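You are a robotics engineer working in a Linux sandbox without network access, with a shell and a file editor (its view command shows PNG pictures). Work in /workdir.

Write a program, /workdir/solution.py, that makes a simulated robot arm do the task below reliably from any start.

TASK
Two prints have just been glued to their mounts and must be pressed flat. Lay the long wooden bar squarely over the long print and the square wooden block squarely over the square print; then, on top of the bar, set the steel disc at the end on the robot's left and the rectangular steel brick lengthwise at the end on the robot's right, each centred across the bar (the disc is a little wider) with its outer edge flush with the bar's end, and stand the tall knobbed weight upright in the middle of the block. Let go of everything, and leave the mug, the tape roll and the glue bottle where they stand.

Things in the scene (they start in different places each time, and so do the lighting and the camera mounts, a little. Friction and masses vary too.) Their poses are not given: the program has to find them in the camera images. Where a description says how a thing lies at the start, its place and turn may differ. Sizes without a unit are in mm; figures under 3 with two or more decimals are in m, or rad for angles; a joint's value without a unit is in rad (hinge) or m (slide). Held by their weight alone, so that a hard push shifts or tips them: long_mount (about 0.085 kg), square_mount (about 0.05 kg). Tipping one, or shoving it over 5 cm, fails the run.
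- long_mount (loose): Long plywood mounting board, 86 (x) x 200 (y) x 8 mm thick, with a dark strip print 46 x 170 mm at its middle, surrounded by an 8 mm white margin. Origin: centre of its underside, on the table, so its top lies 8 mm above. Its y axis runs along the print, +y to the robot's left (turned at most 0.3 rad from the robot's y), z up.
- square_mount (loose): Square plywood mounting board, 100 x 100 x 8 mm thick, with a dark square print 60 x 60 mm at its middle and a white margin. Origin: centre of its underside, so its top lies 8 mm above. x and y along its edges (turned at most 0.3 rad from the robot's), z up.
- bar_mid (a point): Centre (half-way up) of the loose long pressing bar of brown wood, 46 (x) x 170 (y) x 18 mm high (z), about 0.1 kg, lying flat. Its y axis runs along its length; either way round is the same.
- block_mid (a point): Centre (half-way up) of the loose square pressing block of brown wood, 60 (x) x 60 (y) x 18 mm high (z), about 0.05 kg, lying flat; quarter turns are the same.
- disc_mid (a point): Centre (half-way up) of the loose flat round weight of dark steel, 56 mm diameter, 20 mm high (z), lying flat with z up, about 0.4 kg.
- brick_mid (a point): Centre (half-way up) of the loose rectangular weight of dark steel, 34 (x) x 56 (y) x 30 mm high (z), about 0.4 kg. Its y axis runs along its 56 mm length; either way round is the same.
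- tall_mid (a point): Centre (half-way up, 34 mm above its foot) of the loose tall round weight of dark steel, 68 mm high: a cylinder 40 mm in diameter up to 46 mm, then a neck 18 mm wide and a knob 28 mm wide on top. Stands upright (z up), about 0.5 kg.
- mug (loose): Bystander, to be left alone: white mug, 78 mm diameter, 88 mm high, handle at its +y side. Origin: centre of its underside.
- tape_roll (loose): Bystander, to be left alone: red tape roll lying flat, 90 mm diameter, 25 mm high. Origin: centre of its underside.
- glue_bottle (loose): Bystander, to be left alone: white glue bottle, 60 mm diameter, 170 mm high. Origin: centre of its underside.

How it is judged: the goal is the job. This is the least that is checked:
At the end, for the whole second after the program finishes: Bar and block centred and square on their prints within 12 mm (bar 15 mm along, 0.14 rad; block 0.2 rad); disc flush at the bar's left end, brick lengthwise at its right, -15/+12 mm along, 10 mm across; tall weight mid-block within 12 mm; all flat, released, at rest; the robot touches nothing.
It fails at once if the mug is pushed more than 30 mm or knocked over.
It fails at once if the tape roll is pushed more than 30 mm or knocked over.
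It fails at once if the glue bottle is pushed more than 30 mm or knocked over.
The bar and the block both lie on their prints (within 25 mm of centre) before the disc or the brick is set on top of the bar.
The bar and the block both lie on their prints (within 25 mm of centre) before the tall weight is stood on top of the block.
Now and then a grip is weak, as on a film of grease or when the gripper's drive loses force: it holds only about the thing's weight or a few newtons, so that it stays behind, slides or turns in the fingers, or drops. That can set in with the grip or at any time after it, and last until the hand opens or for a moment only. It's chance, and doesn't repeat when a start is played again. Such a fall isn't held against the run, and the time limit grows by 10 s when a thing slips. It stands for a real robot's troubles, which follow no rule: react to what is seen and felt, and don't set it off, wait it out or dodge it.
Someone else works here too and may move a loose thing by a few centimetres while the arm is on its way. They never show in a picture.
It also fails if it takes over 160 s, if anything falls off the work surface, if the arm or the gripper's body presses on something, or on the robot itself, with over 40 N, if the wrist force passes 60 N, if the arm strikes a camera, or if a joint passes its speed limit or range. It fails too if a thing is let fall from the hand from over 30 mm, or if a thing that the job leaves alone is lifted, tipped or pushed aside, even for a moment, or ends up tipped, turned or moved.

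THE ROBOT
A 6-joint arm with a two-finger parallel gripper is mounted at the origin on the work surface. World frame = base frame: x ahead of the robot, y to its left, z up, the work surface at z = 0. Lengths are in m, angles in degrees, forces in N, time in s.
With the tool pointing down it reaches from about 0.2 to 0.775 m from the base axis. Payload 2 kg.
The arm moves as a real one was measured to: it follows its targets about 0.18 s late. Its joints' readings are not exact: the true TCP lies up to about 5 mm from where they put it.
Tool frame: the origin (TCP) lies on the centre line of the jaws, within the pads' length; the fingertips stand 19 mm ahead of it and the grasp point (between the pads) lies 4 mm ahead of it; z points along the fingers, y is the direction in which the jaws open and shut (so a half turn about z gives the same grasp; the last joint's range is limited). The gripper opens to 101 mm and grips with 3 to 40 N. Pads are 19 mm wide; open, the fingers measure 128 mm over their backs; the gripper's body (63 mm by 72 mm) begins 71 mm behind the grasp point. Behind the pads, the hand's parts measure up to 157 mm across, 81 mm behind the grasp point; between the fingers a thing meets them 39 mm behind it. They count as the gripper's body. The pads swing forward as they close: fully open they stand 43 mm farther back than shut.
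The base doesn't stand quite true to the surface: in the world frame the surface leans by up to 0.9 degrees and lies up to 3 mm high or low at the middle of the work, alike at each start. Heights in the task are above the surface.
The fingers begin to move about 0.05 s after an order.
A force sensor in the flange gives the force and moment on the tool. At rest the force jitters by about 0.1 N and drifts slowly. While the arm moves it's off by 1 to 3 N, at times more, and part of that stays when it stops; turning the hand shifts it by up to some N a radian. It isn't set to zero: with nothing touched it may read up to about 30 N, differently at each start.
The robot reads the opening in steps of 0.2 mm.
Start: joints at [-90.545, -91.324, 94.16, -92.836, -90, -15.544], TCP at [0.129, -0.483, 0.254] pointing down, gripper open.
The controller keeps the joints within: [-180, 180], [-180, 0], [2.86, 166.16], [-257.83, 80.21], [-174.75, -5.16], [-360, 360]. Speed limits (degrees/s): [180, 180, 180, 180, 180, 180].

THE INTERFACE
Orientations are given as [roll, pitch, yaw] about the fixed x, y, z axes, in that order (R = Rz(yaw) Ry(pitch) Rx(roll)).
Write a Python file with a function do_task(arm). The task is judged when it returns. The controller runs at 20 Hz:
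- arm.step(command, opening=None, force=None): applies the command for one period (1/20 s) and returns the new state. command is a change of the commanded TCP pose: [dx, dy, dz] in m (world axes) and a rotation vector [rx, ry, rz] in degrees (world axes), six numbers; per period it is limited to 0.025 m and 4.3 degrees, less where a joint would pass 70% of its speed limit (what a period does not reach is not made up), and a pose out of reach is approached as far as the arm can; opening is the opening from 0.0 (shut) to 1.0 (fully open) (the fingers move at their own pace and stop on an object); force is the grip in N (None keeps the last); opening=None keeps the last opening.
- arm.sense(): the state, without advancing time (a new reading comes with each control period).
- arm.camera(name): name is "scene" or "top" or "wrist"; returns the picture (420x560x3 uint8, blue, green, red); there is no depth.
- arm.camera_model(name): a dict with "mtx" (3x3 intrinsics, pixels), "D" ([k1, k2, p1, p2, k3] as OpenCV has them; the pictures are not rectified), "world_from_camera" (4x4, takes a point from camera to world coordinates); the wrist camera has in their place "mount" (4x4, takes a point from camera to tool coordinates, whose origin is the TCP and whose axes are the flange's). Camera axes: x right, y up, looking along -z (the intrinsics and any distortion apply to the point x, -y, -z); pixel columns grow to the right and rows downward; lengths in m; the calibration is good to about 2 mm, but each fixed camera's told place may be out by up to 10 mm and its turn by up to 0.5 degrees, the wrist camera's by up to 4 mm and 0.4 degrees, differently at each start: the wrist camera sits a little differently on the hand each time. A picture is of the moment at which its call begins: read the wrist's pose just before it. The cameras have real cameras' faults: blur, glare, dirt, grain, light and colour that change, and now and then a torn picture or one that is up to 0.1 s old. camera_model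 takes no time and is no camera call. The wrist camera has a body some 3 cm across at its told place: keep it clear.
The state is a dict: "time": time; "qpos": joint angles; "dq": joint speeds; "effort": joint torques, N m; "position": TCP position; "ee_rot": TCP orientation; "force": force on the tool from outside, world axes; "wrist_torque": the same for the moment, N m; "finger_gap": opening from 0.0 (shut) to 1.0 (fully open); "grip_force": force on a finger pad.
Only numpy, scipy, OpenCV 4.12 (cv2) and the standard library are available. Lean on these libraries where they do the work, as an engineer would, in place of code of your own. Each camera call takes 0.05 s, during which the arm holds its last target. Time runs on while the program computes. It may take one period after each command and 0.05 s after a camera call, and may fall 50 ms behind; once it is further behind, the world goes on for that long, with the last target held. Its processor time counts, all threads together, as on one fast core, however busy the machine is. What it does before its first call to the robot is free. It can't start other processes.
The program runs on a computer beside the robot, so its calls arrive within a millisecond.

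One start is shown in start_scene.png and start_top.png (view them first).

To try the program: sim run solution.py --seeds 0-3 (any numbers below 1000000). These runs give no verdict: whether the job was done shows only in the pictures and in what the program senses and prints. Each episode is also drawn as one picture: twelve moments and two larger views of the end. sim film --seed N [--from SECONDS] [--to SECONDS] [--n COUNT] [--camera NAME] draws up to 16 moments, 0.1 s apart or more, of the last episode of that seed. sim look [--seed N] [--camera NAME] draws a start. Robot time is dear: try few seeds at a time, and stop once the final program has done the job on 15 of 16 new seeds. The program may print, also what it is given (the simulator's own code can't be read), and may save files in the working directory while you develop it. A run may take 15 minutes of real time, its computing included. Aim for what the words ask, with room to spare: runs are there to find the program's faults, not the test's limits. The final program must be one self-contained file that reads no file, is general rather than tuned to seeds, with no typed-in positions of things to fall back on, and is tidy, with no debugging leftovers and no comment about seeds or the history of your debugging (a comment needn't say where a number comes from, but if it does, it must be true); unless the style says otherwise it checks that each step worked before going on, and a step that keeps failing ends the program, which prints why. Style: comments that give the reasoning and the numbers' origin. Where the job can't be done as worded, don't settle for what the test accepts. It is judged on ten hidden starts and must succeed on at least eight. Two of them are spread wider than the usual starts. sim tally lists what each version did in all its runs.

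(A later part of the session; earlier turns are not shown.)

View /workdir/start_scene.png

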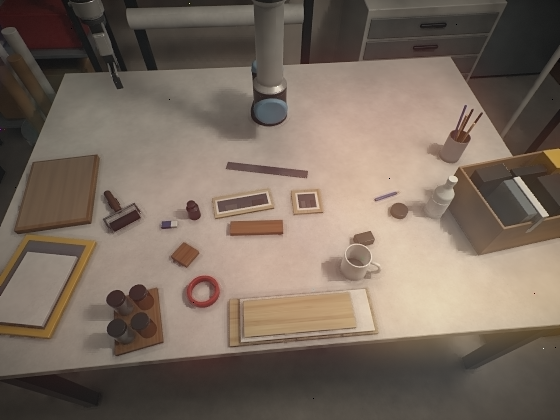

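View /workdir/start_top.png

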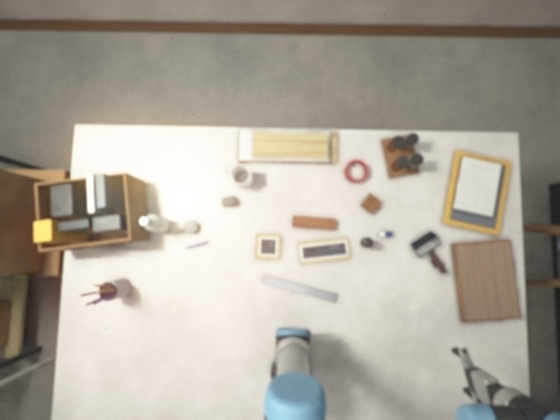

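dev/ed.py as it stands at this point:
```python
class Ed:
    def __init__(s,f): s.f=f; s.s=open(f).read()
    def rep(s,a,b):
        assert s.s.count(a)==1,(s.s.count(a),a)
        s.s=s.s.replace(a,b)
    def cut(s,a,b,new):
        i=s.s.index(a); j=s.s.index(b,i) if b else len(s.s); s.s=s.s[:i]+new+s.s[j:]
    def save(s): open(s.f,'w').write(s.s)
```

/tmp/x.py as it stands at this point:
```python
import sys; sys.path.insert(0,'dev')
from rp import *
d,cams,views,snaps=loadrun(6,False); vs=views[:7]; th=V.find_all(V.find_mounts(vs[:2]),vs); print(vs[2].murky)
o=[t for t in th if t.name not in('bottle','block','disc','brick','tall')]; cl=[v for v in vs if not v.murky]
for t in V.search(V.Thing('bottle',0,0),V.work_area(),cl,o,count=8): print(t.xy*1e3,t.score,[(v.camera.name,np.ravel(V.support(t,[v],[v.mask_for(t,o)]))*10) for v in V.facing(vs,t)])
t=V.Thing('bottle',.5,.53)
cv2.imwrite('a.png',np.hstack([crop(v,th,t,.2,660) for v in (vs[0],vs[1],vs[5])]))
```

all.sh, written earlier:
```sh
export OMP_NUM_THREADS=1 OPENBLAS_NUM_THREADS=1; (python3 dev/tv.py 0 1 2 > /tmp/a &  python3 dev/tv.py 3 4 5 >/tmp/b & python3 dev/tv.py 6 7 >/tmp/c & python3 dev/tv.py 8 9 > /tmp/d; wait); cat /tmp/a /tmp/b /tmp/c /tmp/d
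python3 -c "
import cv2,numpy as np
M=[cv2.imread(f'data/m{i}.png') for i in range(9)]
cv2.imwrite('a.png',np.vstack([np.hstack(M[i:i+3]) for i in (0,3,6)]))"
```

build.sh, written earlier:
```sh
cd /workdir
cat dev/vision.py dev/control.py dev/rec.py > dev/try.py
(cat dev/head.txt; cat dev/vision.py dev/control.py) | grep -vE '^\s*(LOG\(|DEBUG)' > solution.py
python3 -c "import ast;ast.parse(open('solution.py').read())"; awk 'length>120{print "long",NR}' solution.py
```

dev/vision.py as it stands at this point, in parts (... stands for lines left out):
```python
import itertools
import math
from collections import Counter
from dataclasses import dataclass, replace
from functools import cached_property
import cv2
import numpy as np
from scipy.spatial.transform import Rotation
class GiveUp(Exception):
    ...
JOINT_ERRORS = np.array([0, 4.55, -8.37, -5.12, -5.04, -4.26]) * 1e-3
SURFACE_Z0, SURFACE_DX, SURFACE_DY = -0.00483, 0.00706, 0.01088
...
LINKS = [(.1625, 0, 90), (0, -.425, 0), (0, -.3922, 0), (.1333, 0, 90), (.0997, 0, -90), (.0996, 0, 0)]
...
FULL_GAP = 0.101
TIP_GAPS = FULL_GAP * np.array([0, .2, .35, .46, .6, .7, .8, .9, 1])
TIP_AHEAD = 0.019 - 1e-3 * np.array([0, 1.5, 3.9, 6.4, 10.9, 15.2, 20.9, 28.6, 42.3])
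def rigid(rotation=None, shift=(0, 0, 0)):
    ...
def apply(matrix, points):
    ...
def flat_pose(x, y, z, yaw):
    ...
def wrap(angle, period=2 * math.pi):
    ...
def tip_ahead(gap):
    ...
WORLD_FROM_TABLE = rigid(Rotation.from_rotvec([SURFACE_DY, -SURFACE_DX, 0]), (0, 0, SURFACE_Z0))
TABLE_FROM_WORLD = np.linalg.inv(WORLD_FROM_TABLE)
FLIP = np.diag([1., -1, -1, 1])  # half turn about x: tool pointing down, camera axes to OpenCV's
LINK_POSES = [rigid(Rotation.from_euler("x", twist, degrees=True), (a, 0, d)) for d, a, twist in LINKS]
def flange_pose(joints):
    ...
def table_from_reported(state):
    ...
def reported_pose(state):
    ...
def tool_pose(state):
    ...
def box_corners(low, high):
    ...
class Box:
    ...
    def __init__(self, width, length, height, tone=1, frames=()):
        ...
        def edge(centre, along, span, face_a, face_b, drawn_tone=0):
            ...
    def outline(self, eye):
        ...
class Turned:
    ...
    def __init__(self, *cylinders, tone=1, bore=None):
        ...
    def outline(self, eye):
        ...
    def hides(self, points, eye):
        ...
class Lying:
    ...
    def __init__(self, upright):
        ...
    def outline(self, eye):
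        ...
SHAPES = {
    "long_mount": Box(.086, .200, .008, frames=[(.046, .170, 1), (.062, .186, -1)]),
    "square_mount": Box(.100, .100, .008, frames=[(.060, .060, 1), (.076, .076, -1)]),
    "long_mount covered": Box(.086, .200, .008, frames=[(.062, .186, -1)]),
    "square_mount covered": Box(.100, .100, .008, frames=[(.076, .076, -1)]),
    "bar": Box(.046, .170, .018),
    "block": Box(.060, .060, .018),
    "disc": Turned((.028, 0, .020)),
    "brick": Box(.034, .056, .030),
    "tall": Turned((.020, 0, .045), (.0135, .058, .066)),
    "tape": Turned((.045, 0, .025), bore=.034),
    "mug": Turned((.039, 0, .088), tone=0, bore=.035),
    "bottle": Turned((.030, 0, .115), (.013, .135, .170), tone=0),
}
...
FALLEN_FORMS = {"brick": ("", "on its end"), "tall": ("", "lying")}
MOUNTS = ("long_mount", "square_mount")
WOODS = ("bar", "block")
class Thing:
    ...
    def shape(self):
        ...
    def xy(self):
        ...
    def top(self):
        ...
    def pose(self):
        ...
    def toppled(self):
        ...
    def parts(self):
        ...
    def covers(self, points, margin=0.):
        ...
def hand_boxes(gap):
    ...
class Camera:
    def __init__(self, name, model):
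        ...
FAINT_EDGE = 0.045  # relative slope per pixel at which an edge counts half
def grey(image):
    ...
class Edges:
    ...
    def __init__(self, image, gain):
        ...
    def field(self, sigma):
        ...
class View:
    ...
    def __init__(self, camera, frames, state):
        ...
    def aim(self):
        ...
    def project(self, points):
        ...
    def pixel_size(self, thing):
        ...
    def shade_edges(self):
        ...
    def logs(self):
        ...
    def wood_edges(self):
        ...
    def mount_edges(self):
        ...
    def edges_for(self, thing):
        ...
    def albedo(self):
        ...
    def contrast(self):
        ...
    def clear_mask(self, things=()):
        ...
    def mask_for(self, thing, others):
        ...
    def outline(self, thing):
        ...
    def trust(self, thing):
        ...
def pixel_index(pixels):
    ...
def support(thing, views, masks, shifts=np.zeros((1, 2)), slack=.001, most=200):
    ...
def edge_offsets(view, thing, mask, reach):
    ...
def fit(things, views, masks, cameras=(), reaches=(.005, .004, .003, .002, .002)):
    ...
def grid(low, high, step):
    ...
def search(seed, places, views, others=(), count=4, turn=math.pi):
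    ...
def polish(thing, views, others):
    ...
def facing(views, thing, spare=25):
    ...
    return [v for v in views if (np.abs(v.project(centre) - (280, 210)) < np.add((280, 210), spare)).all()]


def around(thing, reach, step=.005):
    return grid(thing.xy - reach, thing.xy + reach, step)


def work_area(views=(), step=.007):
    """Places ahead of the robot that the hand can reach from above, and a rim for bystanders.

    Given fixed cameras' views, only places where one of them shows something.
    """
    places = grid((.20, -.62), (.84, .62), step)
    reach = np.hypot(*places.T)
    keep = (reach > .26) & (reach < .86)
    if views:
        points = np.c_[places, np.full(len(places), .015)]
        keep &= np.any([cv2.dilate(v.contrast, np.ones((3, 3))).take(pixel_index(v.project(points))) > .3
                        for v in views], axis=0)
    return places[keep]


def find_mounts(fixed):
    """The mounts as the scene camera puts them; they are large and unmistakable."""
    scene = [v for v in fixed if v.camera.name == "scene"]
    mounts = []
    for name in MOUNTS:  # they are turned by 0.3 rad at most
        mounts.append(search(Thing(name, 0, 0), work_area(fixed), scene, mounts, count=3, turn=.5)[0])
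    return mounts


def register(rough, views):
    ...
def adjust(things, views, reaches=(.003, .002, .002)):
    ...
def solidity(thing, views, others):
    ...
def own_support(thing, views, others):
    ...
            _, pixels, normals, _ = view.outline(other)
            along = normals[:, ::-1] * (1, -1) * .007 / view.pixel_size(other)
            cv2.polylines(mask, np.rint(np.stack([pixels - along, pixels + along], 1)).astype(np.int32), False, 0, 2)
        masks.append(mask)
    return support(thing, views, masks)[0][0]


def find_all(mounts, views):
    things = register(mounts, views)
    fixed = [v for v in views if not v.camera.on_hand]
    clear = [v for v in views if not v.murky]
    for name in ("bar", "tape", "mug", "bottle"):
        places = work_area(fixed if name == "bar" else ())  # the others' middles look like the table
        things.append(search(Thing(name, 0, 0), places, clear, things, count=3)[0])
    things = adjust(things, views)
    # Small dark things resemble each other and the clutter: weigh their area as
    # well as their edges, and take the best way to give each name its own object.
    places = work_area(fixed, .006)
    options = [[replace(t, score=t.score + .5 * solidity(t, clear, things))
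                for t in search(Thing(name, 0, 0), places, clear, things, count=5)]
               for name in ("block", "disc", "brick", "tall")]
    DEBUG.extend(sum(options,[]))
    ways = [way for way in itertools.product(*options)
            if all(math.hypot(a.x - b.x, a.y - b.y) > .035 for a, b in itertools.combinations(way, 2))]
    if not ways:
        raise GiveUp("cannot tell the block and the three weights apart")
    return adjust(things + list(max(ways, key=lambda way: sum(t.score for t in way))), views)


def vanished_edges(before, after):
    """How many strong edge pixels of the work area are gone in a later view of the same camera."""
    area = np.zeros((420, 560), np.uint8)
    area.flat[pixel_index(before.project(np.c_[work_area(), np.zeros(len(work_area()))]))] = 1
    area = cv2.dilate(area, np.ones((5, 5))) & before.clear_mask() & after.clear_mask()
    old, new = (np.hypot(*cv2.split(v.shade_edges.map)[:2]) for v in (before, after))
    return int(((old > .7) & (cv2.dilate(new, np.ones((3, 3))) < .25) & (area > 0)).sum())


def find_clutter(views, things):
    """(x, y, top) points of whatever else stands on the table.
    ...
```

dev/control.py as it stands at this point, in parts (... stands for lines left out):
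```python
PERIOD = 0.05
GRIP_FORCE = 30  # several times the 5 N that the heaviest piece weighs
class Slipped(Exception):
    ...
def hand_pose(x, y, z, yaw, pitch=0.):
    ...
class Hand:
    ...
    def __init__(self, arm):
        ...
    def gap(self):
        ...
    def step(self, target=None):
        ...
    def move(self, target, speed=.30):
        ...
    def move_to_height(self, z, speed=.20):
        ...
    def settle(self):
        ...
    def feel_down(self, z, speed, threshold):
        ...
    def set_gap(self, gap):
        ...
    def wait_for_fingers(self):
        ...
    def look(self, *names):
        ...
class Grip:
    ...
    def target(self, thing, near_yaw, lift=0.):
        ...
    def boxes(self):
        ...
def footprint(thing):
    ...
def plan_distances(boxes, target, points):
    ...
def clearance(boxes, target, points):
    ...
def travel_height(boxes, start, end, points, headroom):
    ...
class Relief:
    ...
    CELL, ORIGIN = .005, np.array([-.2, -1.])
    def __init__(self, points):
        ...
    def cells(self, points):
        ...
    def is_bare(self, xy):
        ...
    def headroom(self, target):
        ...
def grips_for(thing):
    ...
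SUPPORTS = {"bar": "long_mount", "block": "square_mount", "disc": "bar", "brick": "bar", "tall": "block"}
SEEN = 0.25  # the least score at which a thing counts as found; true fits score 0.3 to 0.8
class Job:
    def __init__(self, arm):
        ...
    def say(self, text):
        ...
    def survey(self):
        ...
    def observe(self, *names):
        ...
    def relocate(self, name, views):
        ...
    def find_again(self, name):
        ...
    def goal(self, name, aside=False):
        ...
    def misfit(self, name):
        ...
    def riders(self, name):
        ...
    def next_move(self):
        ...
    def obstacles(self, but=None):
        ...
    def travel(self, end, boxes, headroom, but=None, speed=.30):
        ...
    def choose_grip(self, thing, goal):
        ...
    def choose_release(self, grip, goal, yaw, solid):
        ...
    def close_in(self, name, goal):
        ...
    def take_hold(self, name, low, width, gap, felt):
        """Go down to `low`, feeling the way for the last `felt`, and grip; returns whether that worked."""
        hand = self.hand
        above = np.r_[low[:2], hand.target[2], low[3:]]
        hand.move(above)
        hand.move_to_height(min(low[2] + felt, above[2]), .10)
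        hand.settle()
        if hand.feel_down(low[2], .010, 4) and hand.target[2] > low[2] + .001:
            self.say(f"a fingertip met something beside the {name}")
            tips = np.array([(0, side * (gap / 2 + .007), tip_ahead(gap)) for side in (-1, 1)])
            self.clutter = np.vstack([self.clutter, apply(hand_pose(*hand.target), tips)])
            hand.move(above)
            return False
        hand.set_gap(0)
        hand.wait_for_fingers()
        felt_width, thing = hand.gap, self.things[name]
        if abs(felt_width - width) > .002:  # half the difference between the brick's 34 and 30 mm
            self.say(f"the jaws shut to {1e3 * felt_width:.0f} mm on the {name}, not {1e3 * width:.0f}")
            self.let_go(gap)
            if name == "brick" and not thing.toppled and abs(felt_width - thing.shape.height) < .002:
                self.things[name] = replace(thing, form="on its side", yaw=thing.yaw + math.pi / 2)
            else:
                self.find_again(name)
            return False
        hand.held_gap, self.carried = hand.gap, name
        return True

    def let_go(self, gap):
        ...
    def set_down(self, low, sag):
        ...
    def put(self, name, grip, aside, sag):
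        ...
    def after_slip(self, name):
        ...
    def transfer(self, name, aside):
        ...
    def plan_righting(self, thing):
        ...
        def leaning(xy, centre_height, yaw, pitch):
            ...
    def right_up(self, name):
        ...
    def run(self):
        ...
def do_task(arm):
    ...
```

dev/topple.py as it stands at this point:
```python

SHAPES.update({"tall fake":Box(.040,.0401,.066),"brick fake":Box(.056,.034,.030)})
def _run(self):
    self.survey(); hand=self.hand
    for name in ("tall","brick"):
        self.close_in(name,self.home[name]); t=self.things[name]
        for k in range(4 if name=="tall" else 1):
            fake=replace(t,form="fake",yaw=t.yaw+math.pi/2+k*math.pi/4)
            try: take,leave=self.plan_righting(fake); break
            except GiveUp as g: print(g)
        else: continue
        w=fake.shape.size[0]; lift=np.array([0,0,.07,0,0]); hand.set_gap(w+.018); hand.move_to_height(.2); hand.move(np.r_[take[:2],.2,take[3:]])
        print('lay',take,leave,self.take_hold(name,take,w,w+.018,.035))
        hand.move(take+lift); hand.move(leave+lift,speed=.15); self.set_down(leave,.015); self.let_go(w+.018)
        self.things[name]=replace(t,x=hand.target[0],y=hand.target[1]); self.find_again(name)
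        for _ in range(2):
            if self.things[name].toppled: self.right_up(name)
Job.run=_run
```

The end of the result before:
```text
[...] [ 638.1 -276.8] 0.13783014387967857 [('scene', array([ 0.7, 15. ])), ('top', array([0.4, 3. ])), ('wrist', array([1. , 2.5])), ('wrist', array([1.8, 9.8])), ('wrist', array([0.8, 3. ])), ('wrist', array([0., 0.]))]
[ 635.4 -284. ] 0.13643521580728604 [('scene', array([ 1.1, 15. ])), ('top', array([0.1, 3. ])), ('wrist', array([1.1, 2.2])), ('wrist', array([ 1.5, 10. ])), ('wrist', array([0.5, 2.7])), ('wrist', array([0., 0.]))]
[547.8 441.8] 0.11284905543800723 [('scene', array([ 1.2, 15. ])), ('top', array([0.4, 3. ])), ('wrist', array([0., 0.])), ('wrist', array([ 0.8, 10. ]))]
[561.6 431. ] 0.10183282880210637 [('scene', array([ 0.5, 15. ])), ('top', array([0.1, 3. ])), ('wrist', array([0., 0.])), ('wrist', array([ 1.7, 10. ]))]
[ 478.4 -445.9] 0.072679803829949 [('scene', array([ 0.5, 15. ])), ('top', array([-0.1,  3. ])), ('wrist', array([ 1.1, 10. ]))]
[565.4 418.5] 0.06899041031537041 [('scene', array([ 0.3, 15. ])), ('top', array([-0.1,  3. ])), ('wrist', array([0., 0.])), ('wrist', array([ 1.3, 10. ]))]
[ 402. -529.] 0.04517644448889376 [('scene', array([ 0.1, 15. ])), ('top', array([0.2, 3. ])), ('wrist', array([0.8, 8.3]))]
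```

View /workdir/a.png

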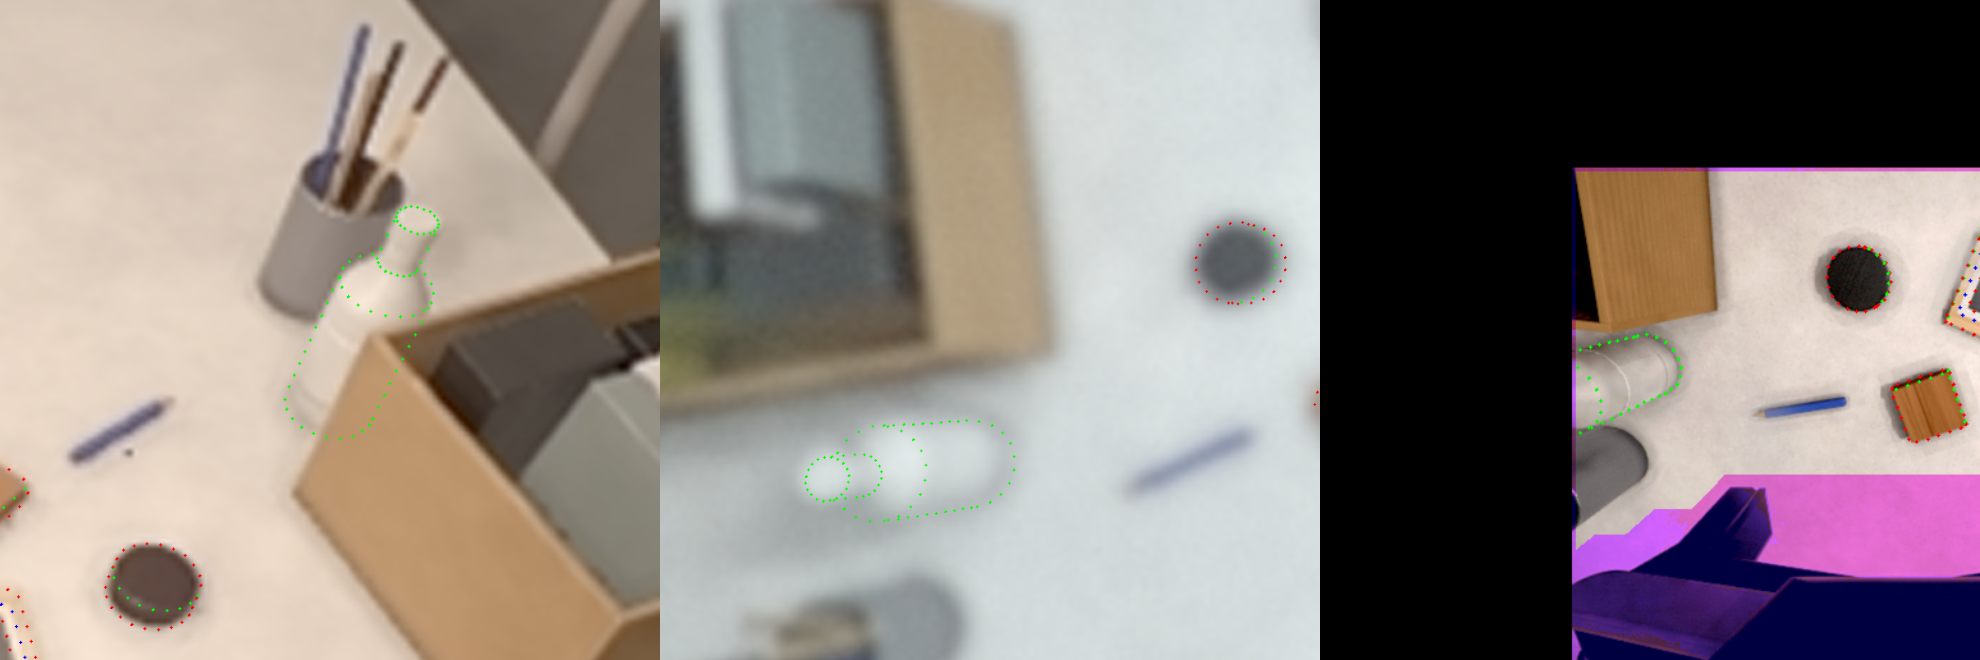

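```bash
cd /workdir; python3 - <<'E'
import sys; sys.path.insert(0,'dev')
from ed import Ed
e=Ed('dev/vision.py')
e.cut('def work_area','def find_mounts','''def work_area(views=(), step=.007, rim=0.):
    """Places ahead of the robot that the hand can reach from above, and a `rim` beyond them.

    Given fixed cameras' views, only places where one of them shows something.
    """
    places = grid((.20, -.62 - rim), (.80 + rim, .62 + rim), step)
    reach = np.hypot(*places.T)
    keep = (reach > .26) & (reach < .80 + rim)
    if views:
        points = np.c_[places, np.full(len(places), .015)]
        keep &= np.any([cv2.dilate(v.contrast, np.ones((3, 3))).take(pixel_index(v.project(points))) > .3
                        for v in views], axis=0)
    return places[keep]


''')
e.cut('def find_all(','def vanished_edges','''def find_all(mounts, views):
    """Register the cameras and find every known thing, the plainest ones first."""
    things = register(mounts, views)
    fixed = [v for v in views if not v.camera.on_hand]
    clear = [v for v in views if not v.murky]
    # Bystanders may stand beyond reach, and their middles look like the bare table.
    anywhere = work_area(rim=.10)
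    for name, places in (("bar", work_area(fixed)), ("tape", anywhere), ("mug", anywhere)):
        things.append(search(Thing(name, 0, 0), places, clear, things, count=3)[0])
    things = adjust(things, views)
    # Small dark things resemble each other and the clutter: weigh their area as
    # well as their edges, and take the best way to give each name its own object.
    places = work_area(fixed, .006)
    options = [[replace(t, score=t.score + .5 * solidity(t, clear, things))
                for t in search(Thing(name, 0, 0), places, clear, things, count=6)]
               for name in ("block", "disc", "brick", "tall")]
    DEBUG.extend(sum(options,[]))
    ways = [way for way in itertools.product(*options)
            if all(math.hypot(a.x - b.x, a.y - b.y) > .035 for a, b in itertools.combinations(way, 2))]
    if not ways:
        raise GiveUp("cannot tell the block and the three weights apart")
    things += max(ways, key=lambda way: sum(t.score for t in way))
    # White on white, the bottle is the faintest; found last, it cannot take a piece's place.
    things.append(search(Thing("bottle", 0, 0), anywhere, clear, things, count=4)[0])
    return adjust(things, views)


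''')
e.save()
e=Ed('dev/control.py')
e.cut("        felt_width, thing = hand.gap","                self.things[name] = replace(thing, form=\"on its","""        # The pads give: the gap reads 0.5 to 2 mm under a piece's width, 0.7 mm on the brick.
        felt_width, thing = hand.gap + .001, self.things[name]
        on_side = name == "brick" and not thing.toppled and abs(felt_width - thing.shape.height) < .002
        if on_side or abs(felt_width - width) > .003:
            self.say(f"the jaws shut to {1e3 * felt_width:.0f} mm on the {name}, not {1e3 * width:.0f}")
            self.let_go(gap)
            if on_side:
""")
e.save()
E
bash dev/build.sh; bash dev/all.sh > /tmp/all; grep -E "bottle|mug|tape|brick" /tmp/all | cut -c1-58 | paste - - - - | cut -c1-240; python3 /tmp/x.py | head -2
python3 - <<'E'
s=open('dev/topple.py').read().replace('("tall","brick")','("brick",)').replace('''        for _ in range(2):
            if self.things[name].toppled: self.right_up(name)
Job.run=_run''','''Job._survey=Job.survey
Job.survey=_run''').replace('self.survey()','self._survey()')
open('dev/topple2.py','w').write(s)
E
cat dev/try.py dev/topple2.py > dev/try2.py; sim run dev/try2.py --seeds 12 | grep -v "^             " | cut -c1-200
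```

```text
tape         0.779 -0.258 +0.00 s=0.57/0.00 alt=0.00 riv=0	mug          0.700 +0.258 +0.00 s=0.52/0.00 alt=0.00 riv=0	brick        0.526 +0.441 +0.92 s=0.47/0.57 alt=0.43 riv=0	bottle       0.565 +0.513 +0.00 s=0.43/0.00 alt=0.00 riv=0
tape         0.747 -0.249 +0.00 s=0.57/0.00 alt=0.00 riv=0	mug          0.718 +0.206 +0.00 s=0.50/0.00 alt=0.00 riv=0	brick        0.503 +0.330 +1.36 s=0.65/0.89 alt=0.45 riv=0	bottle       0.544 +0.494 +0.00 s=0.27/0.00 alt=0.00 riv=0
tape         0.719 -0.232 +0.00 s=0.53/0.00 alt=0.00 riv=0	mug          0.748 +0.226 +0.00 s=0.44/0.00 alt=0.00 riv=0	brick        0.400 -0.372 -1.50 s=0.56/0.85 alt=0.00 riv=0	bottle       0.478 +0.471 +0.00 s=0.37/0.00 alt=0.00 riv=0
tape         0.759 -0.249 +0.00 s=0.56/0.00 alt=0.00 riv=0	mug          0.736 +0.239 +0.00 s=0.48/0.00 alt=0.00 riv=0	brick        0.511 -0.313 -1.07 s=0.51/0.81 alt=0.51 riv=0	bottle       0.525 +0.511 +0.00 s=0.35/0.00 alt=0.00 riv=0
tape         0.765 -0.277 +0.00 s=0.56/0.00 alt=0.00 riv=0	mug          0.700 +0.201 +0.00 s=0.57/0.00 alt=0.00 riv=0	brick        0.498 -0.413 -0.67 s=0.81/1.08 alt=0.00 riv=0	bottle       0.531 +0.509 +0.00 s=0.38/0.00 alt=0.00 riv=0
tape         0.714 -0.209 +0.00 s=0.53/0.00 alt=0.00 riv=0	mug          0.740 +0.232 +0.00 s=0.52/0.00 alt=0.00 riv=0	brick        0.505 +0.270 -0.41 s=0.50/0.81 alt=0.62 riv=0	bottle       0.550 +0.484 +0.00 s=0.29/0.00 alt=0.00 riv=0
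tape         0.788 -0.279 +0.00 s=0.55/0.00 alt=0.00 riv=0	mug          0.735 +0.258 +0.00 s=0.51/0.00 alt=0.00 riv=0	brick        0.629 -0.318 -0.68 s=0.67/0.88 alt=0.47 riv=0	bottle       0.558 +0.515 +0.00 s=0.32/0.00 alt=0.00 riv=0
tape         0.686 -0.275 +0.00 s=0.47/0.00 alt=0.00 riv=0	mug          0.732 +0.252 +0.00 s=0.51/0.00 alt=0.00 riv=0	brick        0.398 -0.414 +0.22 s=0.50/0.66 alt=0.00 riv=0	bottle       0.541 +0.497 +0.00 s=0.32/0.00 alt=0.00 riv=0
tape         0.759 -0.265 +0.00 s=0.48/0.00 alt=0.00 riv=0	mug          0.743 +0.226 +0.00 s=0.44/0.00 alt=0.00 riv=0	brick        0.551 +0.389 -1.42 s=0.47/0.72 alt=0.48 riv=0	bottle       0.535 +0.469 +0.00 s=0.29/0.00 alt=0.00 riv=0
tape         0.704 -0.210 +0.00 s=0.57/0.00 alt=0.00 riv=0	mug          0.724 +0.206 +0.00 s=0.53/0.00 alt=0.00 riv=0	brick        0.499 -0.284 +1.12 s=0.67/0.99 alt=0.53 riv=0	bottle       0.561 +0.523 +0.00 s=0.33/0.00 alt=0.00 riv=0
False
[416.3 626.2] 0.21691257430618335 [('scene', array([ 2., 15.])), ('top', array([0.9, 3. ])), ('wrist', array([1.8, 4.2]))]
seed 12: ran (141.46 s, 3.66 s of it while the program computed)
  peaks (forces smoothed over 0.04 s; joint_speed as a share of its limit): {'wrist_N': 10.67, 'joint_speed': 0.59}
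  printed:
      11.8 s  found long_mount (0.493, -0.122), square_mount (0.523, 0.082), bar (0.632, -0.085), tape (0.715, -0.209), mug (0.740, 0.232), block (0.378, 0.426), disc (0.383, -0.338), brick (0.505, 0.
    lay [0.49883918 0.27335171 0.02065685 2.73123671 0.78539816] [ 0.50921361  0.26883827  0.02265685  2.73123671 -0.78539816] True
      35.1 s  found the brick again at (0.502, 0.273) 
      47.9 s  set the bar down, 1.0 mm from its goal
      61.9 s  set the block down, 0.9 mm from its goal
      75.3 s  set the disc down, 0.6 mm from its goal
      82.9 s  the jaws shut to 30 mm on the brick, not 34
     104.6 s  found the brick again at (0.503, 0.234) 
     122.7 s  set the brick down, 1.6 mm from its goal
     136.6 s  set the tall down, 0.9 mm from its goal
     139.8 s  done; off by bar 1.4, block 1.5, disc 1.2, brick 1.8, tall 0.5 mm
    saved run 7
seed 12 drawn, picture: /workdir/pics/film_26_12.png
1 run
```

View /workdir/pics/film_26_12.png

```bash
cd /workdir; sed -n '/^# ---* motion/,$p' solution.py
```

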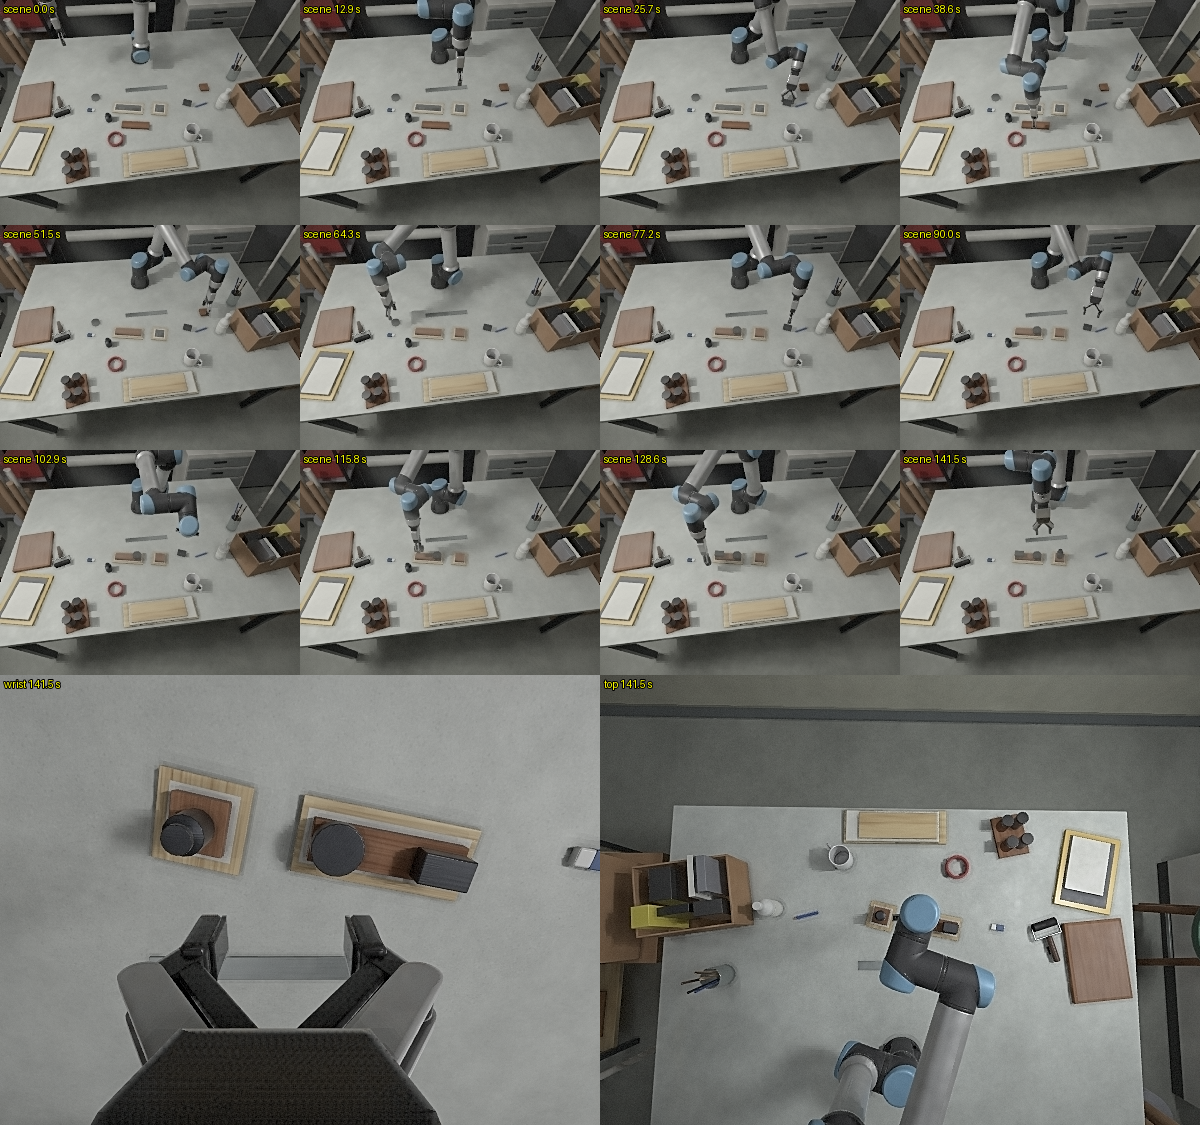

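```text
# --------------------------------------------------------------------- motion

PERIOD = 0.05
GRIP_FORCE = 30  # several times the 5 N that the heaviest piece weighs


class Slipped(Exception):
    """The jaws have closed further than the thing they held allows."""


def hand_pose(x, y, z, yaw, pitch=0.):
    """The tool pointing down, its camera towards `yaw`, then swung by `pitch` about the jaws' axis."""
    return flat_pose(x, y, z, yaw) @ rigid(Rotation.from_rotvec([0, pitch, 0])) @ FLIP


class Hand:
    """Moves the tool through targets (x, y, z, yaw, pitch) given above the surface."""

    def __init__(self, arm):
        self.arm, self.state = arm, arm.sense()
        self.cameras = {name: Camera(name, arm.camera_model(name)) for name in ("scene", "top", "wrist")}
        self.commanded = reported_pose(self.state)
        pose = tool_pose(self.state)
        self.target = np.r_[pose[:3, 3], math.atan2(pose[1, 0], pose[0, 0]), 0]
        self.opening = 1.
        self.held_gap = None

    @property
    def gap(self):
        return self.state["finger_gap"] * FULL_GAP

    def step(self, target=None):
        if target is not None:
            self.target = np.array(target, float)
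        wanted = np.linalg.inv(table_from_reported(self.state)) @ hand_pose(*self.target)
        turn = Rotation.from_matrix(wanted[:3, :3] @ self.commanded[:3, :3].T).as_rotvec(degrees=True)
        self.state = self.arm.step(np.r_[wanted[:3, 3] - self.commanded[:3, 3], turn],
                                   opening=self.opening, force=GRIP_FORCE)
        self.commanded = wanted
        # The arm's load is too noisy to miss a wooden piece by; the jaws' gap is not.
        if self.held_gap is not None and self.gap < self.held_gap - .003:
            self.held_gap = None
            raise Slipped

    def move(self, target, speed=.30):
        """A straight move with an eased start and stop, whose peak speed is 1.5 times the mean."""
        start, change = self.target, np.array(target, float) - self.target
        distance = np.linalg.norm(change[:3])
        # Turns stay under 75 of the allowed 86 degrees a second, accelerations under 1.5 m/s2.
        seconds = max(distance / speed, 1.5 * np.linalg.norm(change[3:]) / math.radians(75),
                      math.sqrt(6 * distance / 1.5))
        for t in np.linspace(0, 1, math.ceil(seconds / PERIOD) + 1)[1:]:
            self.step(start + change * t * t * (3 - 2 * t))

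    def move_to_height(self, z, speed=.20):
        self.move(np.r_[self.target[:2], z, self.target[3:]], speed)

    def settle(self):
        """Wait out the arm's lag, and make up for any command that the controller cut short."""
        for _ in range(3):
            for waited in range(20):
                self.step()
                if waited >= 3 and np.abs(self.state["dq"]).max() < .5:
                    break
            miss = reported_pose(self.state) - self.commanded
            if np.linalg.norm(miss[:3, 3]) < .001 and np.abs(miss[:3, :3]).max() < .01:
                return
            self.commanded, target = reported_pose(self.state), self.target
            self.target = target + np.r_[miss[:3, 3], 0, 0]
            self.move(target)
        raise GiveUp(f"the arm does not reach {self.target.round(3)}")

    def feel_down(self, z, speed, threshold):
        """Creep down to `z`; on meeting something, back off to it and return True.

        Contact is stiff (about 40 N/mm) and the arm lags, so creeping at 4 mm/s
        peaked at 15 N: 10 mm/s is the most that leaves room under 60 N.
        """
        forces = [self.state["force"][2]]
        for _ in range(math.ceil(max(self.target[2] - z, 0) / speed / PERIOD) + 3):
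            self.step(np.r_[self.target[:2], max(z, self.target[2] - speed * PERIOD), self.target[3:]])
            # The reading wanders, so only a rise over the last half second counts.
            if self.state["force"][2] - np.median(forces[-10:]) > threshold:
                contact = np.r_[self.target[:2], tool_pose(self.state)[2, 3], self.target[3:]]
                self.step(contact + (0, 0, .003, 0, 0))
                self.step(contact + (0, 0, .0002, 0, 0))
                return True
            forces.append(self.state["force"][2])
        return False

    def set_gap(self, gap):
        """Order a gap; the fingers get there during the following steps."""
        self.opening = min(gap / FULL_GAP, 1.)

    def wait_for_fingers(self):
        gaps = []
        while len(gaps) < 4 or (abs(gaps[-1] - gaps[-4]) > .0003 and len(gaps) < 40):
            self.step()
            gaps.append(self.gap)

    def look(self, *names):
        """A view from each named camera, the hand at rest."""
        self.settle()
        bursts = [(self.cameras[name], [self.arm.camera(name) for _ in range(3 if name == "wrist" else 4)])
                  for name in names]
        self.step()
        return [View(camera, frames, self.state) for camera, frames in bursts]


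# ------------------------------------------------------------------- planning

@dataclass(frozen=True)
class Grip:
    """How to hold a thing: the jaws' turn from its yaw, its width there, the gap to
    approach with, and the TCP's height above its underside."""
    turn: float
    width: float
    gap: float
    height: float

    def target(self, thing, near_yaw, lift=0.):
        yaw = near_yaw + wrap(thing.yaw + self.turn - near_yaw)
        return np.array([thing.x, thing.y, thing.z + self.height + lift, yaw, 0])

    def boxes(self):
        """What the hand sweeps as it closes: as wide as when open, reaching as low as when shut."""
        boxes, shut = hand_boxes(self.gap), hand_boxes(self.width)
        boxes[:, 1, 2] = shut[:, 1, 2]
        return boxes


def footprint(thing):
    """(x, y, top) points, at most 6 mm apart, all over a thing."""
    half = thing.shape.size[:2] / 2
    local = np.array(list(itertools.product(*(np.linspace(-h, h, math.ceil(h / .003) + 1) for h in half))))
    points = local @ thing.pose[:2, :2].T + thing.xy
    points = points[thing.covers(points, .001)]
    if thing.name == "mug":  # its handle, on the +y side give or take the mug's turn
        points = np.vstack([points, thing.xy + grid((-.025, .035), (.025, .070), .005)])
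    return np.c_[points, np.full(len(points), thing.top)]


def plan_distances(boxes, target, points):
    """Seen from above: the distance from each box of the upright hand to each point."""
    local = (points[:, :2] - target[:2]) @ hand_pose(*target)[:2, :2]
    outside = np.maximum(np.maximum(boxes[:, None, 0, :2] - local, local - boxes[:, None, 1, :2]), 0)
    return np.hypot(outside[..., 0], outside[..., 1])


def clearance(boxes, target, points):
    """The sideways room, up to 30 mm, between the hand at `target` and points that reach its level."""
    points = points[np.abs(points[:, :2] - target[:2]).max(1) < .15]
    level = points[:, 2] > (target[2] - boxes[:, 1, 2] - .0015)[:, None]
    return plan_distances(boxes, target, points)[level].min(initial=.030)


def travel_height(boxes, start, end, points, headroom):
    """The least TCP height at which the hand passes over everything within 12 mm of its way."""
    height = headroom + boxes[:, 1, 2].max()
    count = math.ceil(np.linalg.norm(end[:2] - start[:2]) / .015 + abs(end[3] - start[3]) / .15) + 2
    for target in np.linspace(start, end, count):
        near = points[np.abs(points[:, :2] - target[:2]).max(1) < .13]
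        needed = near[:, 2] + headroom + boxes[:, 1, 2, None]
        height = needed[plan_distances(boxes, target, near) < .012].max(initial=height)
    return height


class Relief:
    """The height of everything on the table, spread by 10 mm, for checking a leaning hand."""

    CELL, ORIGIN = .005, np.array([-.2, -1.])

    def __init__(self, points):
        heights = np.zeros((280, 400), np.float32)
        np.maximum.at(heights, self.cells(points), points[:, 2])
        self.heights = cv2.dilate(heights, np.ones((5, 5)))
        shares = np.array(list(itertools.product(np.linspace(0, 1, 7), repeat=3)))
        # The fingers are left out: they straddle the piece and feel their own way.
        self.samples = np.vstack([low + shares * (high - low) for low, high in hand_boxes(.070)[4:]])

    def cells(self, points):
        return tuple(np.clip(np.rint((points[:, :2] - self.ORIGIN) / self.CELL), 0, (279, 399)).astype(int).T)

    def is_bare(self, xy):
        return not self.heights[self.cells(xy + grid((-.04, -.04), (.04, .04), .01))].any()

    def headroom(self, target):
        """The least height of the hand over what is beneath it; -inf if the arm could not hold it there."""
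        pose = hand_pose(*target)
        wrist = apply(pose, np.array([0, 0, -.314]))  # where the last two joints' axes cross
        if not .27 < math.hypot(*wrist[:2]) < .74:
            return -math.inf
        points = apply(pose, self.samples)
        return (points[:, 2] - self.heights[self.cells(points)]).min()


def grips_for(thing):
    """Every way to take a thing from above, each with a cost for what it gives up."""
    shape = thing.shape
    if shape.period:
        sides = [(k * math.pi / 2, shape.size[(k + 1) % 2]) for k in range(4)]
    else:
        sides = [(k * math.pi / 12, shape.size[0]) for k in range(24)]
    for turn, width in sides:
        if width > .07:
            continue
        # The fingertips pass 2.5 mm over the support, or over a mount or low clutter
        # beside the thing, as long as 7 mm of it is still between the pads.  Its top must
        # stay 5 mm short of the palm, 35 mm behind the TCP.
        heights = {max(tips + tip_ahead(width), shape.height - .030) for tips in (.0025, .0105, .0155)
                   if tips < shape.height - .007}
        for height in heights:
            for spare in (.018, .010):
                cost = 150 * (height - min(heights)) + (spare < .018) * 1.5 + 20 * (width - shape.size[0])
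                yield Grip(turn, width, width + spare, height), cost


# ----------------------------------------------------------------------- task

# What each piece goes on, in the order of work: both wooden pieces before any weight.
SUPPORTS = {"bar": "long_mount", "block": "square_mount", "disc": "bar", "brick": "bar", "tall": "block"}
SEEN = 0.25  # the least score at which a thing counts as found; true fits score 0.3 to 0.8


class Job:
    def __init__(self, arm):
        self.hand = Hand(arm)
        self.things, self.home, self.clutter = {}, {}, np.zeros((0, 3))
        self.tries, self.placings = Counter(), Counter()
        self.accepted, self.fallen, self.carried = set(), set(), None

    def say(self, text):
        print(f"{self.hand.state['time']:6.1f} s  {text}")

    # ---- seeing

    def survey(self):
        """Look over the table from five places, register the cameras and find everything."""
        hand, start = self.hand, self.hand.target
        for last_round in (False, True):
            views = hand.look("scene", "top")  # at the start the arm is out of both pictures' way
            mounts = find_mounts(views)
            right, left = sorted(mounts, key=lambda mount: mount.y)
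            # The mounts show even in a dark wrist picture, and seeing them with the
            # hand turned both ways tells the wrist camera's own offset.  At this
            # height the hand clears the bottle, the tallest thing, by over 100 mm.
            stops = [(right.x, right.y + .02, -80), (.52, -.30, -15), (.55, 0, 0), (.50, .36, 15),
                     (left.x, left.y - .02, 85)]
            for x, y, yaw in stops:
                hand.move((x, y, .28, math.radians(yaw), 0), speed=.35)
                views += hand.look("wrist")
            # The views have to show the same scene.  The smallest piece has some 50 edge pixels.
            if last_round or vanished_edges(views[0], hand.look("scene")[0]) < 25:
                break
            self.say("something moved during the survey; looking again")
            hand.move(start)
        things = find_all(mounts, views)
        for thing in things:
            if thing.name in (*SUPPORTS, *MOUNTS) and thing.score < SEEN:
                raise GiveUp(f"cannot find the {thing.name}")
        self.things = {t.name: t for t in things}
        self.home = dict(self.things)
        self.clutter = find_clutter(views, things)
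        self.say("found " + ", ".join(f"{t.name} ({t.x:.3f}, {t.y:.3f})" for t in things))

    def observe(self, *names):
        """Fit the named things afresh, and any other nearby that is no longer where it was.

        Returns those of the names that could not be seen.
        """
        views = self.hand.look("scene", "wrist")
        unseen = [name for name in names if not self.relocate(name, views)]
        for thing in list(self.things.values()):
            if thing.name not in (*names, self.carried) and np.linalg.norm(thing.xy - self.hand.target[:2]) < .30:
                score, sight = support(thing, views[:1], [views[0].mask_for(thing, self.things.values())])
                if sight[0] > 1 and score[0] < .5 * thing.score:
                    self.relocate(thing.name, views)
        return unseen

    def relocate(self, name, views):
        old, others = self.things[name], list(self.things.values())
        if name in MOUNTS:  # a hidden print's edges would only latch on to others
            old = replace(old, form="covered" if self.riders(name) else "")
        best, = fit([old], views, [[v.mask_for(old, others) for v in views]], reaches=(.004, .003, .002))
        # Someone may have moved it by a few centimetres, but another place has to match clearly better.
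        moved = max(search(old, around(old, .070), views, others, count=2, turn=.6), key=lambda t: t.score)
        if moved.score > best.score + .06:
            best = moved
        distance = np.linalg.norm(best.xy - old.xy)
        # A piece on a stack that is far from its place has probably fallen off, to an unknown height.
        if best.score < SEEN or (old.z > 0 and distance > .020):
            return False
        if distance > .010:
            self.say(f"the {name} is {1e3 * distance:.0f} mm from where it was")
        self.things[name] = best
        return True

    def find_again(self, name):
        """Search for a piece that fell or is not where expected: on the table, on the stacks, or toppled."""
        hand, lost = self.hand, replace(self.things.pop(name), form="")
        hand.move_to_height(.22)
        hand.move(np.r_[hand.target[:4], 0])
        hand.set_gap(FULL_GAP)
        hand.wait_for_fingers()
        views, others = hand.look("scene", "wrist"), list(self.things.values())
        clear = [v for v in views if not v.murky]
        for places in (around(lost, .130, .006), work_area(views[:1], .006)):
            levels = [(0., places)] + [(base.top, places[base.covers(places, .020)]) for base in others
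                                       if base.name in SUPPORTS.values()]
< truncated lines 310-340 >
...or thing.toppled:
            return math.inf
        turn = wrap(thing.yaw - goal.yaw, thing.shape.period) if thing.shape.period else 0
        return max(np.linalg.norm(thing.xy - goal.xy), abs(turn) * max(thing.shape.radius, .060))

    def riders(self, name):
        base = self.things[name]
        return [t.name for t in self.things.values()
                if t.name != self.carried and t.z > base.z and base.covers(t.xy)[0]]

    def next_move(self):
        """The next (piece, whether it is only to be put aside), or None when all is in place."""
        for name in SUPPORTS:
            # A piece over 4 mm out is placed again; after that, or once accepted, it
            # may be up to 8 mm out, still inside the task's 10 mm.
            strict = name not in self.accepted and self.placings[name] < 2 and self.hand.state["time"] < 120
            if self.misfit(name) < (.004 if strict else .008):
                self.accepted.add(name)
                continue
            riders = self.riders(name)
            return (riders[0], True) if riders else (name, False)
        return None

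    # ---- moving pieces

    def obstacles(self, but=None):
        return np.vstack([footprint(t) for t in self.things.values() if t.name != but])

    def travel(self, end, boxes, headroom, but=None, speed=.30):
        """Up, across and down to `end`, no higher than the things on the way ask."""
        hand = self.hand
        height = max(end[2], travel_height(boxes, hand.target, end, np.vstack([self.obstacles(but), self.clutter]),
                                           headroom))
        if height > hand.target[2] + .001:
            hand.move_to_height(height)
        hand.move(np.r_[end[:2], height, end[3:]], speed)
        hand.move(end, .20)

    def choose_grip(self, thing, goal):
        """The grip with the most room around it and the least turning; also its yaw and its room."""
        solid, best = self.obstacles(thing.name), (math.inf,)
        crowding = lambda room, wanted: max(0, 1 - room / wanted) ** 2
        for grip, cost in grips_for(thing):
            boxes = grip.boxes()
            pick = grip.target(thing, self.hand.target[3])
            pick[3] = wrap(pick[3]) if abs(pick[3]) > 3.5 else pick[3]  # far from the last joint's limits
            room = clearance(boxes, pick, solid)
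            if thing.name in self.fallen and grip.width > thing.shape.size[:2].min():
                cost += 10  # only the narrow grip tells whether the brick is on its side
            # Clutter is known less surely, so it is given more room but is less feared.
            cost += 30 * crowding(room, .012) + 100 * (room < .002) + .3 * abs(pick[3] - self.hand.target[3])
            clutter_room = clearance(boxes, pick, self.clutter)
            cost += 8 * crowding(clutter_room, .030)
            if cost < best[0]:
                cost += self.choose_release(grip, goal, pick[3], solid)[0]
                if cost < best[0]:
                    best = cost, grip, pick[3], min(room, clutter_room)
        return best[1:]

    def choose_release(self, grip, goal, yaw, solid):
        """(cost, hand target) for setting the gripped piece down as `goal`, in any of its equal turns."""
        period, boxes, options = goal.shape.period or math.pi / 6, grip.boxes(), []
        for k in range(round(2 * math.pi / period)):
            target = grip.target(replace(goal, yaw=goal.yaw + k * period), yaw)
            room = clearance(boxes, target, solid)
            options.append((30 * max(0, 1 - room / .012) ** 2 + 100 * (room < .002) + .5 * abs(target[3] - yaw)
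                            + 10 * (abs(target[3]) > 3.5), target))
        return min(options, key=lambda option: option[0])

    def close_in(self, name, goal):
        """Hover over a piece until it is found where expected; returns (grip, yaw, room), or None.

        The last look is from just above it, since the descent that follows must
        not meet a piece that someone has moved.
        """
        hand, plan = self.hand, None
        for headroom in (.070, .018, .018, .018):
            thing, fresh = self.things[name], plan is None
            grip, yaw, _ = plan = plan or self.choose_grip(thing, goal)
            hand.set_gap(grip.gap)
            above = grip.target(thing, yaw, thing.shape.height + headroom + tip_ahead(grip.gap) - grip.height)
            if fresh:
                self.travel(above, hand_boxes(max(grip.gap, hand.gap)), .6 * headroom)
            else:
                hand.move(above)
            if self.observe(name):
                self.say(f"the {name} is not where it was")
                self.find_again(name)
                return None
            now = self.things[name]
            turn = wrap(now.yaw - thing.yaw, thing.shape.period) if thing.shape.period else 0
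            if np.linalg.norm(now.xy - thing.xy) > .006 or abs(turn) > .15:
                plan = None
            elif headroom < .070:
                # The fingers hide part of it from here, so the look before counts as much.
                x, y = (now.xy + thing.xy) / 2
                self.things[name] = replace(now, x=x, y=y, yaw=thing.yaw + turn / 2)
                return plan
        return None

    def take_hold(self, name, low, width, gap, felt):
        """Go down to `low`, feeling the way for the last `felt`, and grip; returns whether that worked."""
        hand = self.hand
        above = np.r_[low[:2], hand.target[2], low[3:]]
        hand.move(above)
        hand.move_to_height(min(low[2] + felt, above[2]), .10)
        hand.settle()
        if hand.feel_down(low[2], .010, 4) and hand.target[2] > low[2] + .001:
            self.say(f"a fingertip met something beside the {name}")
            tips = np.array([(0, side * (gap / 2 + .007), tip_ahead(gap)) for side in (-1, 1)])
            self.clutter = np.vstack([self.clutter, apply(hand_pose(*hand.target), tips)])
            hand.move(above)
            return False
        hand.set_gap(0)
        hand.wait_for_fingers()
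        # The pads give: the gap reads 0.5 to 2 mm under a piece's width, 0.7 mm on the brick.
        felt_width, thing = hand.gap + .001, self.things[name]
        on_side = name == "brick" and not thing.toppled and abs(felt_width - thing.shape.height) < .002
        if on_side or abs(felt_width - width) > .003:
            self.say(f"the jaws shut to {1e3 * felt_width:.0f} mm on the {name}, not {1e3 * width:.0f}")
            self.let_go(gap)
            if on_side:
                self.things[name] = replace(thing, form="on its side", yaw=thing.yaw + math.pi / 2)
            else:
                self.find_again(name)
            return False
        hand.held_gap, self.carried = hand.gap, name
        return True

    def let_go(self, gap):
        """Open to `gap` and rise clear of the piece; the pads overlap none by more than 45 mm."""
        self.hand.held_gap = self.carried = None
        self.hand.set_gap(gap)
        self.hand.wait_for_fingers()
        self.hand.move_to_height(self.hand.target[2] + .070)

    def set_down(self, low, sag):
        """Lower the held piece until it rests; it should at `low`, but may hang up to `sag` lower."""
        hand = self.hand
        hand.move(low + (0, 0, sag + .002, 0, 0))
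        hand.settle()
        if hand.feel_down(low[2] + .0015, .010, 4):
            hand.move_to_height(hand.target[2] + .001)
            hand.settle()
        # 7 N is more than any piece weighs, so it is truly seated.  Should it miss its
        # support, it is taken on down to the table, 26 mm lower at most, and not dropped.
        hand.feel_down(low[2] - .030, .004, 7)

    def put(self, name, grip, aside, sag):
        """Carry the held piece to its goal, look at the support again, and set it down."""
        shape, base = SHAPES[name], SUPPORTS[name]
        half = np.abs(flat_pose(0, 0, 0, grip.turn if shape.period else 0)[:2, :2]) @ shape.size[:2] / 2
        boxes = np.vstack([hand_boxes(grip.width), [[(*-half, 0), (*half, grip.height + sag)]]])
        goal = self.goal(name, aside)
        for _ in range(3):
            _, low = self.choose_release(grip, goal, self.hand.target[3], self.obstacles(name))
            # Carried low and at a moderate pace, a piece that slips falls only a little way.
            self.travel(low + (0, 0, sag + .010, 0, 0), boxes, .008, but=name, speed=.20)
            self.things[name] = replace(goal, z=goal.z + sag + .010)
            if not aside and self.observe(base):
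                self.say(f"the {base} cannot be made out past the hand; relying on the last look")
            before, goal = goal, self.goal(name, aside)
            if np.linalg.norm(goal.xy - before.xy) < .006:
                break
        self.set_down(np.r_[goal.xy, low[2], low[3] + wrap(goal.yaw - before.yaw, math.pi / 2), 0], sag)
        self.things[name] = goal

    def after_slip(self, name):
        """Returns True if the piece is still between the fingers; otherwise finds where it fell."""
        hand = self.hand
        x, y = tool_pose(hand.state)[:2, 3]
        hand.wait_for_fingers()
        if hand.gap > .008:
            self.say(f"the {name} has shifted in the fingers")
            hand.held_gap = hand.gap
            return True
        self.say(f"the {name} slipped out of the fingers")
        self.things[name], self.carried = replace(self.things[name], x=x, y=y), None
        self.find_again(name)
        return False

    def transfer(self, name, aside):
        plan = self.close_in(name, self.goal(name, aside))
        if plan is None:
            return
        (grip, yaw, room), thing = plan, self.things[name]
        # The descent is felt from where a fingertip could meet unseen clutter, 15 mm high; from
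        # the piece's top if the way is tight or the piece may be lying askew after a fall.
        careful = room < .004 or name in self.fallen
        felt = (thing.top + .006 if careful else .015) + tip_ahead(grip.gap) - thing.z - grip.height
        if not self.take_hold(name, grip.target(thing, yaw), grip.width, grip.gap, max(felt, 0)):
            return
        # A piece can slide down unnoticed as far as the pads overlap it (the tall weight's
        # shoulder is 46 mm up); once the gap has changed, by its whole height.
        sag = min(thing.shape.height, .046) - grip.height + tip_ahead(grip.width)
        while True:
            try:
                self.put(name, grip, aside, sag)
                break
            except Slipped:
                if not self.after_slip(name):
                    return
                sag = thing.shape.height
        self.let_go(grip.gap)
        self.placings[name] += not aside
        if name in self.observe(name, SUPPORTS[name]):
            self.find_again(name)
        self.say(f"set the {name} " + ("aside" if aside else f"down, {1e3 * self.misfit(name):.1f} mm from its goal"))

    def plan_righting(self, thing):
        """Hand targets that take a toppled piece leaning 45 degrees one way and set it down leaning the other."""
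        relief = Relief(np.vstack([self.obstacles(thing.name), self.clutter]))

        def leaning(xy, centre_height, yaw, pitch):
            # The TCP stays 8 mm short of the piece's centre, for the palm's and the fingertips' sake.
            return np.r_[apply(hand_pose(*xy, centre_height, yaw, pitch), np.array([0, 0, -.008])), yaw, pitch]

        # At first the hand leans towards the end that is to be on top, its camera below or above.
        headings = thing.yaw + math.pi / 2 + np.arange(0, 2 * math.pi - .1, thing.shape.period)
        takes = [leaning(thing.xy, thing.z + thing.shape.size[2] / 2, wrap(heading + turn), pitch)
                 for heading in headings for turn, pitch in ((0, math.pi / 4), (math.pi, -math.pi / 4))]
        take = max(takes, key=relief.headroom)
        if relief.headroom(take) > .003:
            for xy in sorted(around(thing, .20, .04), key=lambda xy: np.linalg.norm(xy - thing.xy)):
                for turn in np.radians([0, 45, -45, 90, -90]) if relief.is_bare(xy) else ():
                    leave = leaning(xy, thing.shape.size[1] / 2, take[3] + turn, -take[4])
                    way = min(relief.headroom(target) for target in np.linspace(take, leave, 12))
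                    if relief.headroom(leave) > .010 and way > -.040:
                        return take, leave
        raise GiveUp(f"the {thing.name} has toppled where there is no room to right it")

    def right_up(self, name):
        hand = self.hand
        if self.close_in(name, self.home[name]) is None:
            return
        thing = self.things[name]
        take, leave = self.plan_righting(thing)
        width, lift = thing.shape.size[0], np.array([0, 0, .070, 0, 0])
        hand.set_gap(width + .018)
        hand.move_to_height(.20)
        hand.move(np.r_[take[:2], .20, take[3:]])
        if not self.take_hold(name, take, width, width + .018, felt=.035):
            hand.move_to_height(.20)
            hand.move(np.r_[hand.target[:4], 0])
            return
        try:
            hand.move(take + lift)
            hand.move(leave + lift, speed=.15)
            self.set_down(leave, sag=.015)
        except Slipped:
            if not self.after_slip(name):
                return
            hand.held_gap = None
            hand.feel_down(0, .010, 4)
        self.let_go(width + .018)
        self.things[name] = replace(thing, x=hand.target[0], y=hand.target[1])
        self.find_again(name)

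    def run(self):
        self.survey()
        for yaw in (0, .8, -.8):
            while (move := self.next_move()) is not None:
                name, aside = move
                self.tries[name] += 1
                if self.tries[name] > 6:
                    raise GiveUp(f"the {name} is still not in place after six tries")
                if self.things[name].toppled:
                    self.right_up(name)
                else:
                    self.transfer(name, aside)
            # With the hand out of the way, see that nothing was disturbed since it was placed.
            middle = (self.things["bar"].xy + self.things["block"].xy) / 2
            self.travel(np.r_[middle, .25, yaw, 0], hand_boxes(self.hand.gap), .040)
            unseen = self.observe(*MOUNTS, *SUPPORTS)
            if not unseen and self.next_move() is None:
                self.say("done; off by " + ", ".join(f"{n} {1e3 * self.misfit(n):.1f}" for n in SUPPORTS) + " mm")
                return
            if yaw:  # not seen from a second side either
                for name in set(unseen) & set(SUPPORTS):
                    self.find_again(name)
        raise GiveUp("the last look does not confirm that everything is in place")


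def do_task(arm):
    cv2.setNumThreads(1)  # the time of all threads counts, and small pictures gain nothing from more
    job = Job(arm)
    try:
        job.run()
    except GiveUp as reason:
        job.say(f"stopping: {reason}")
```

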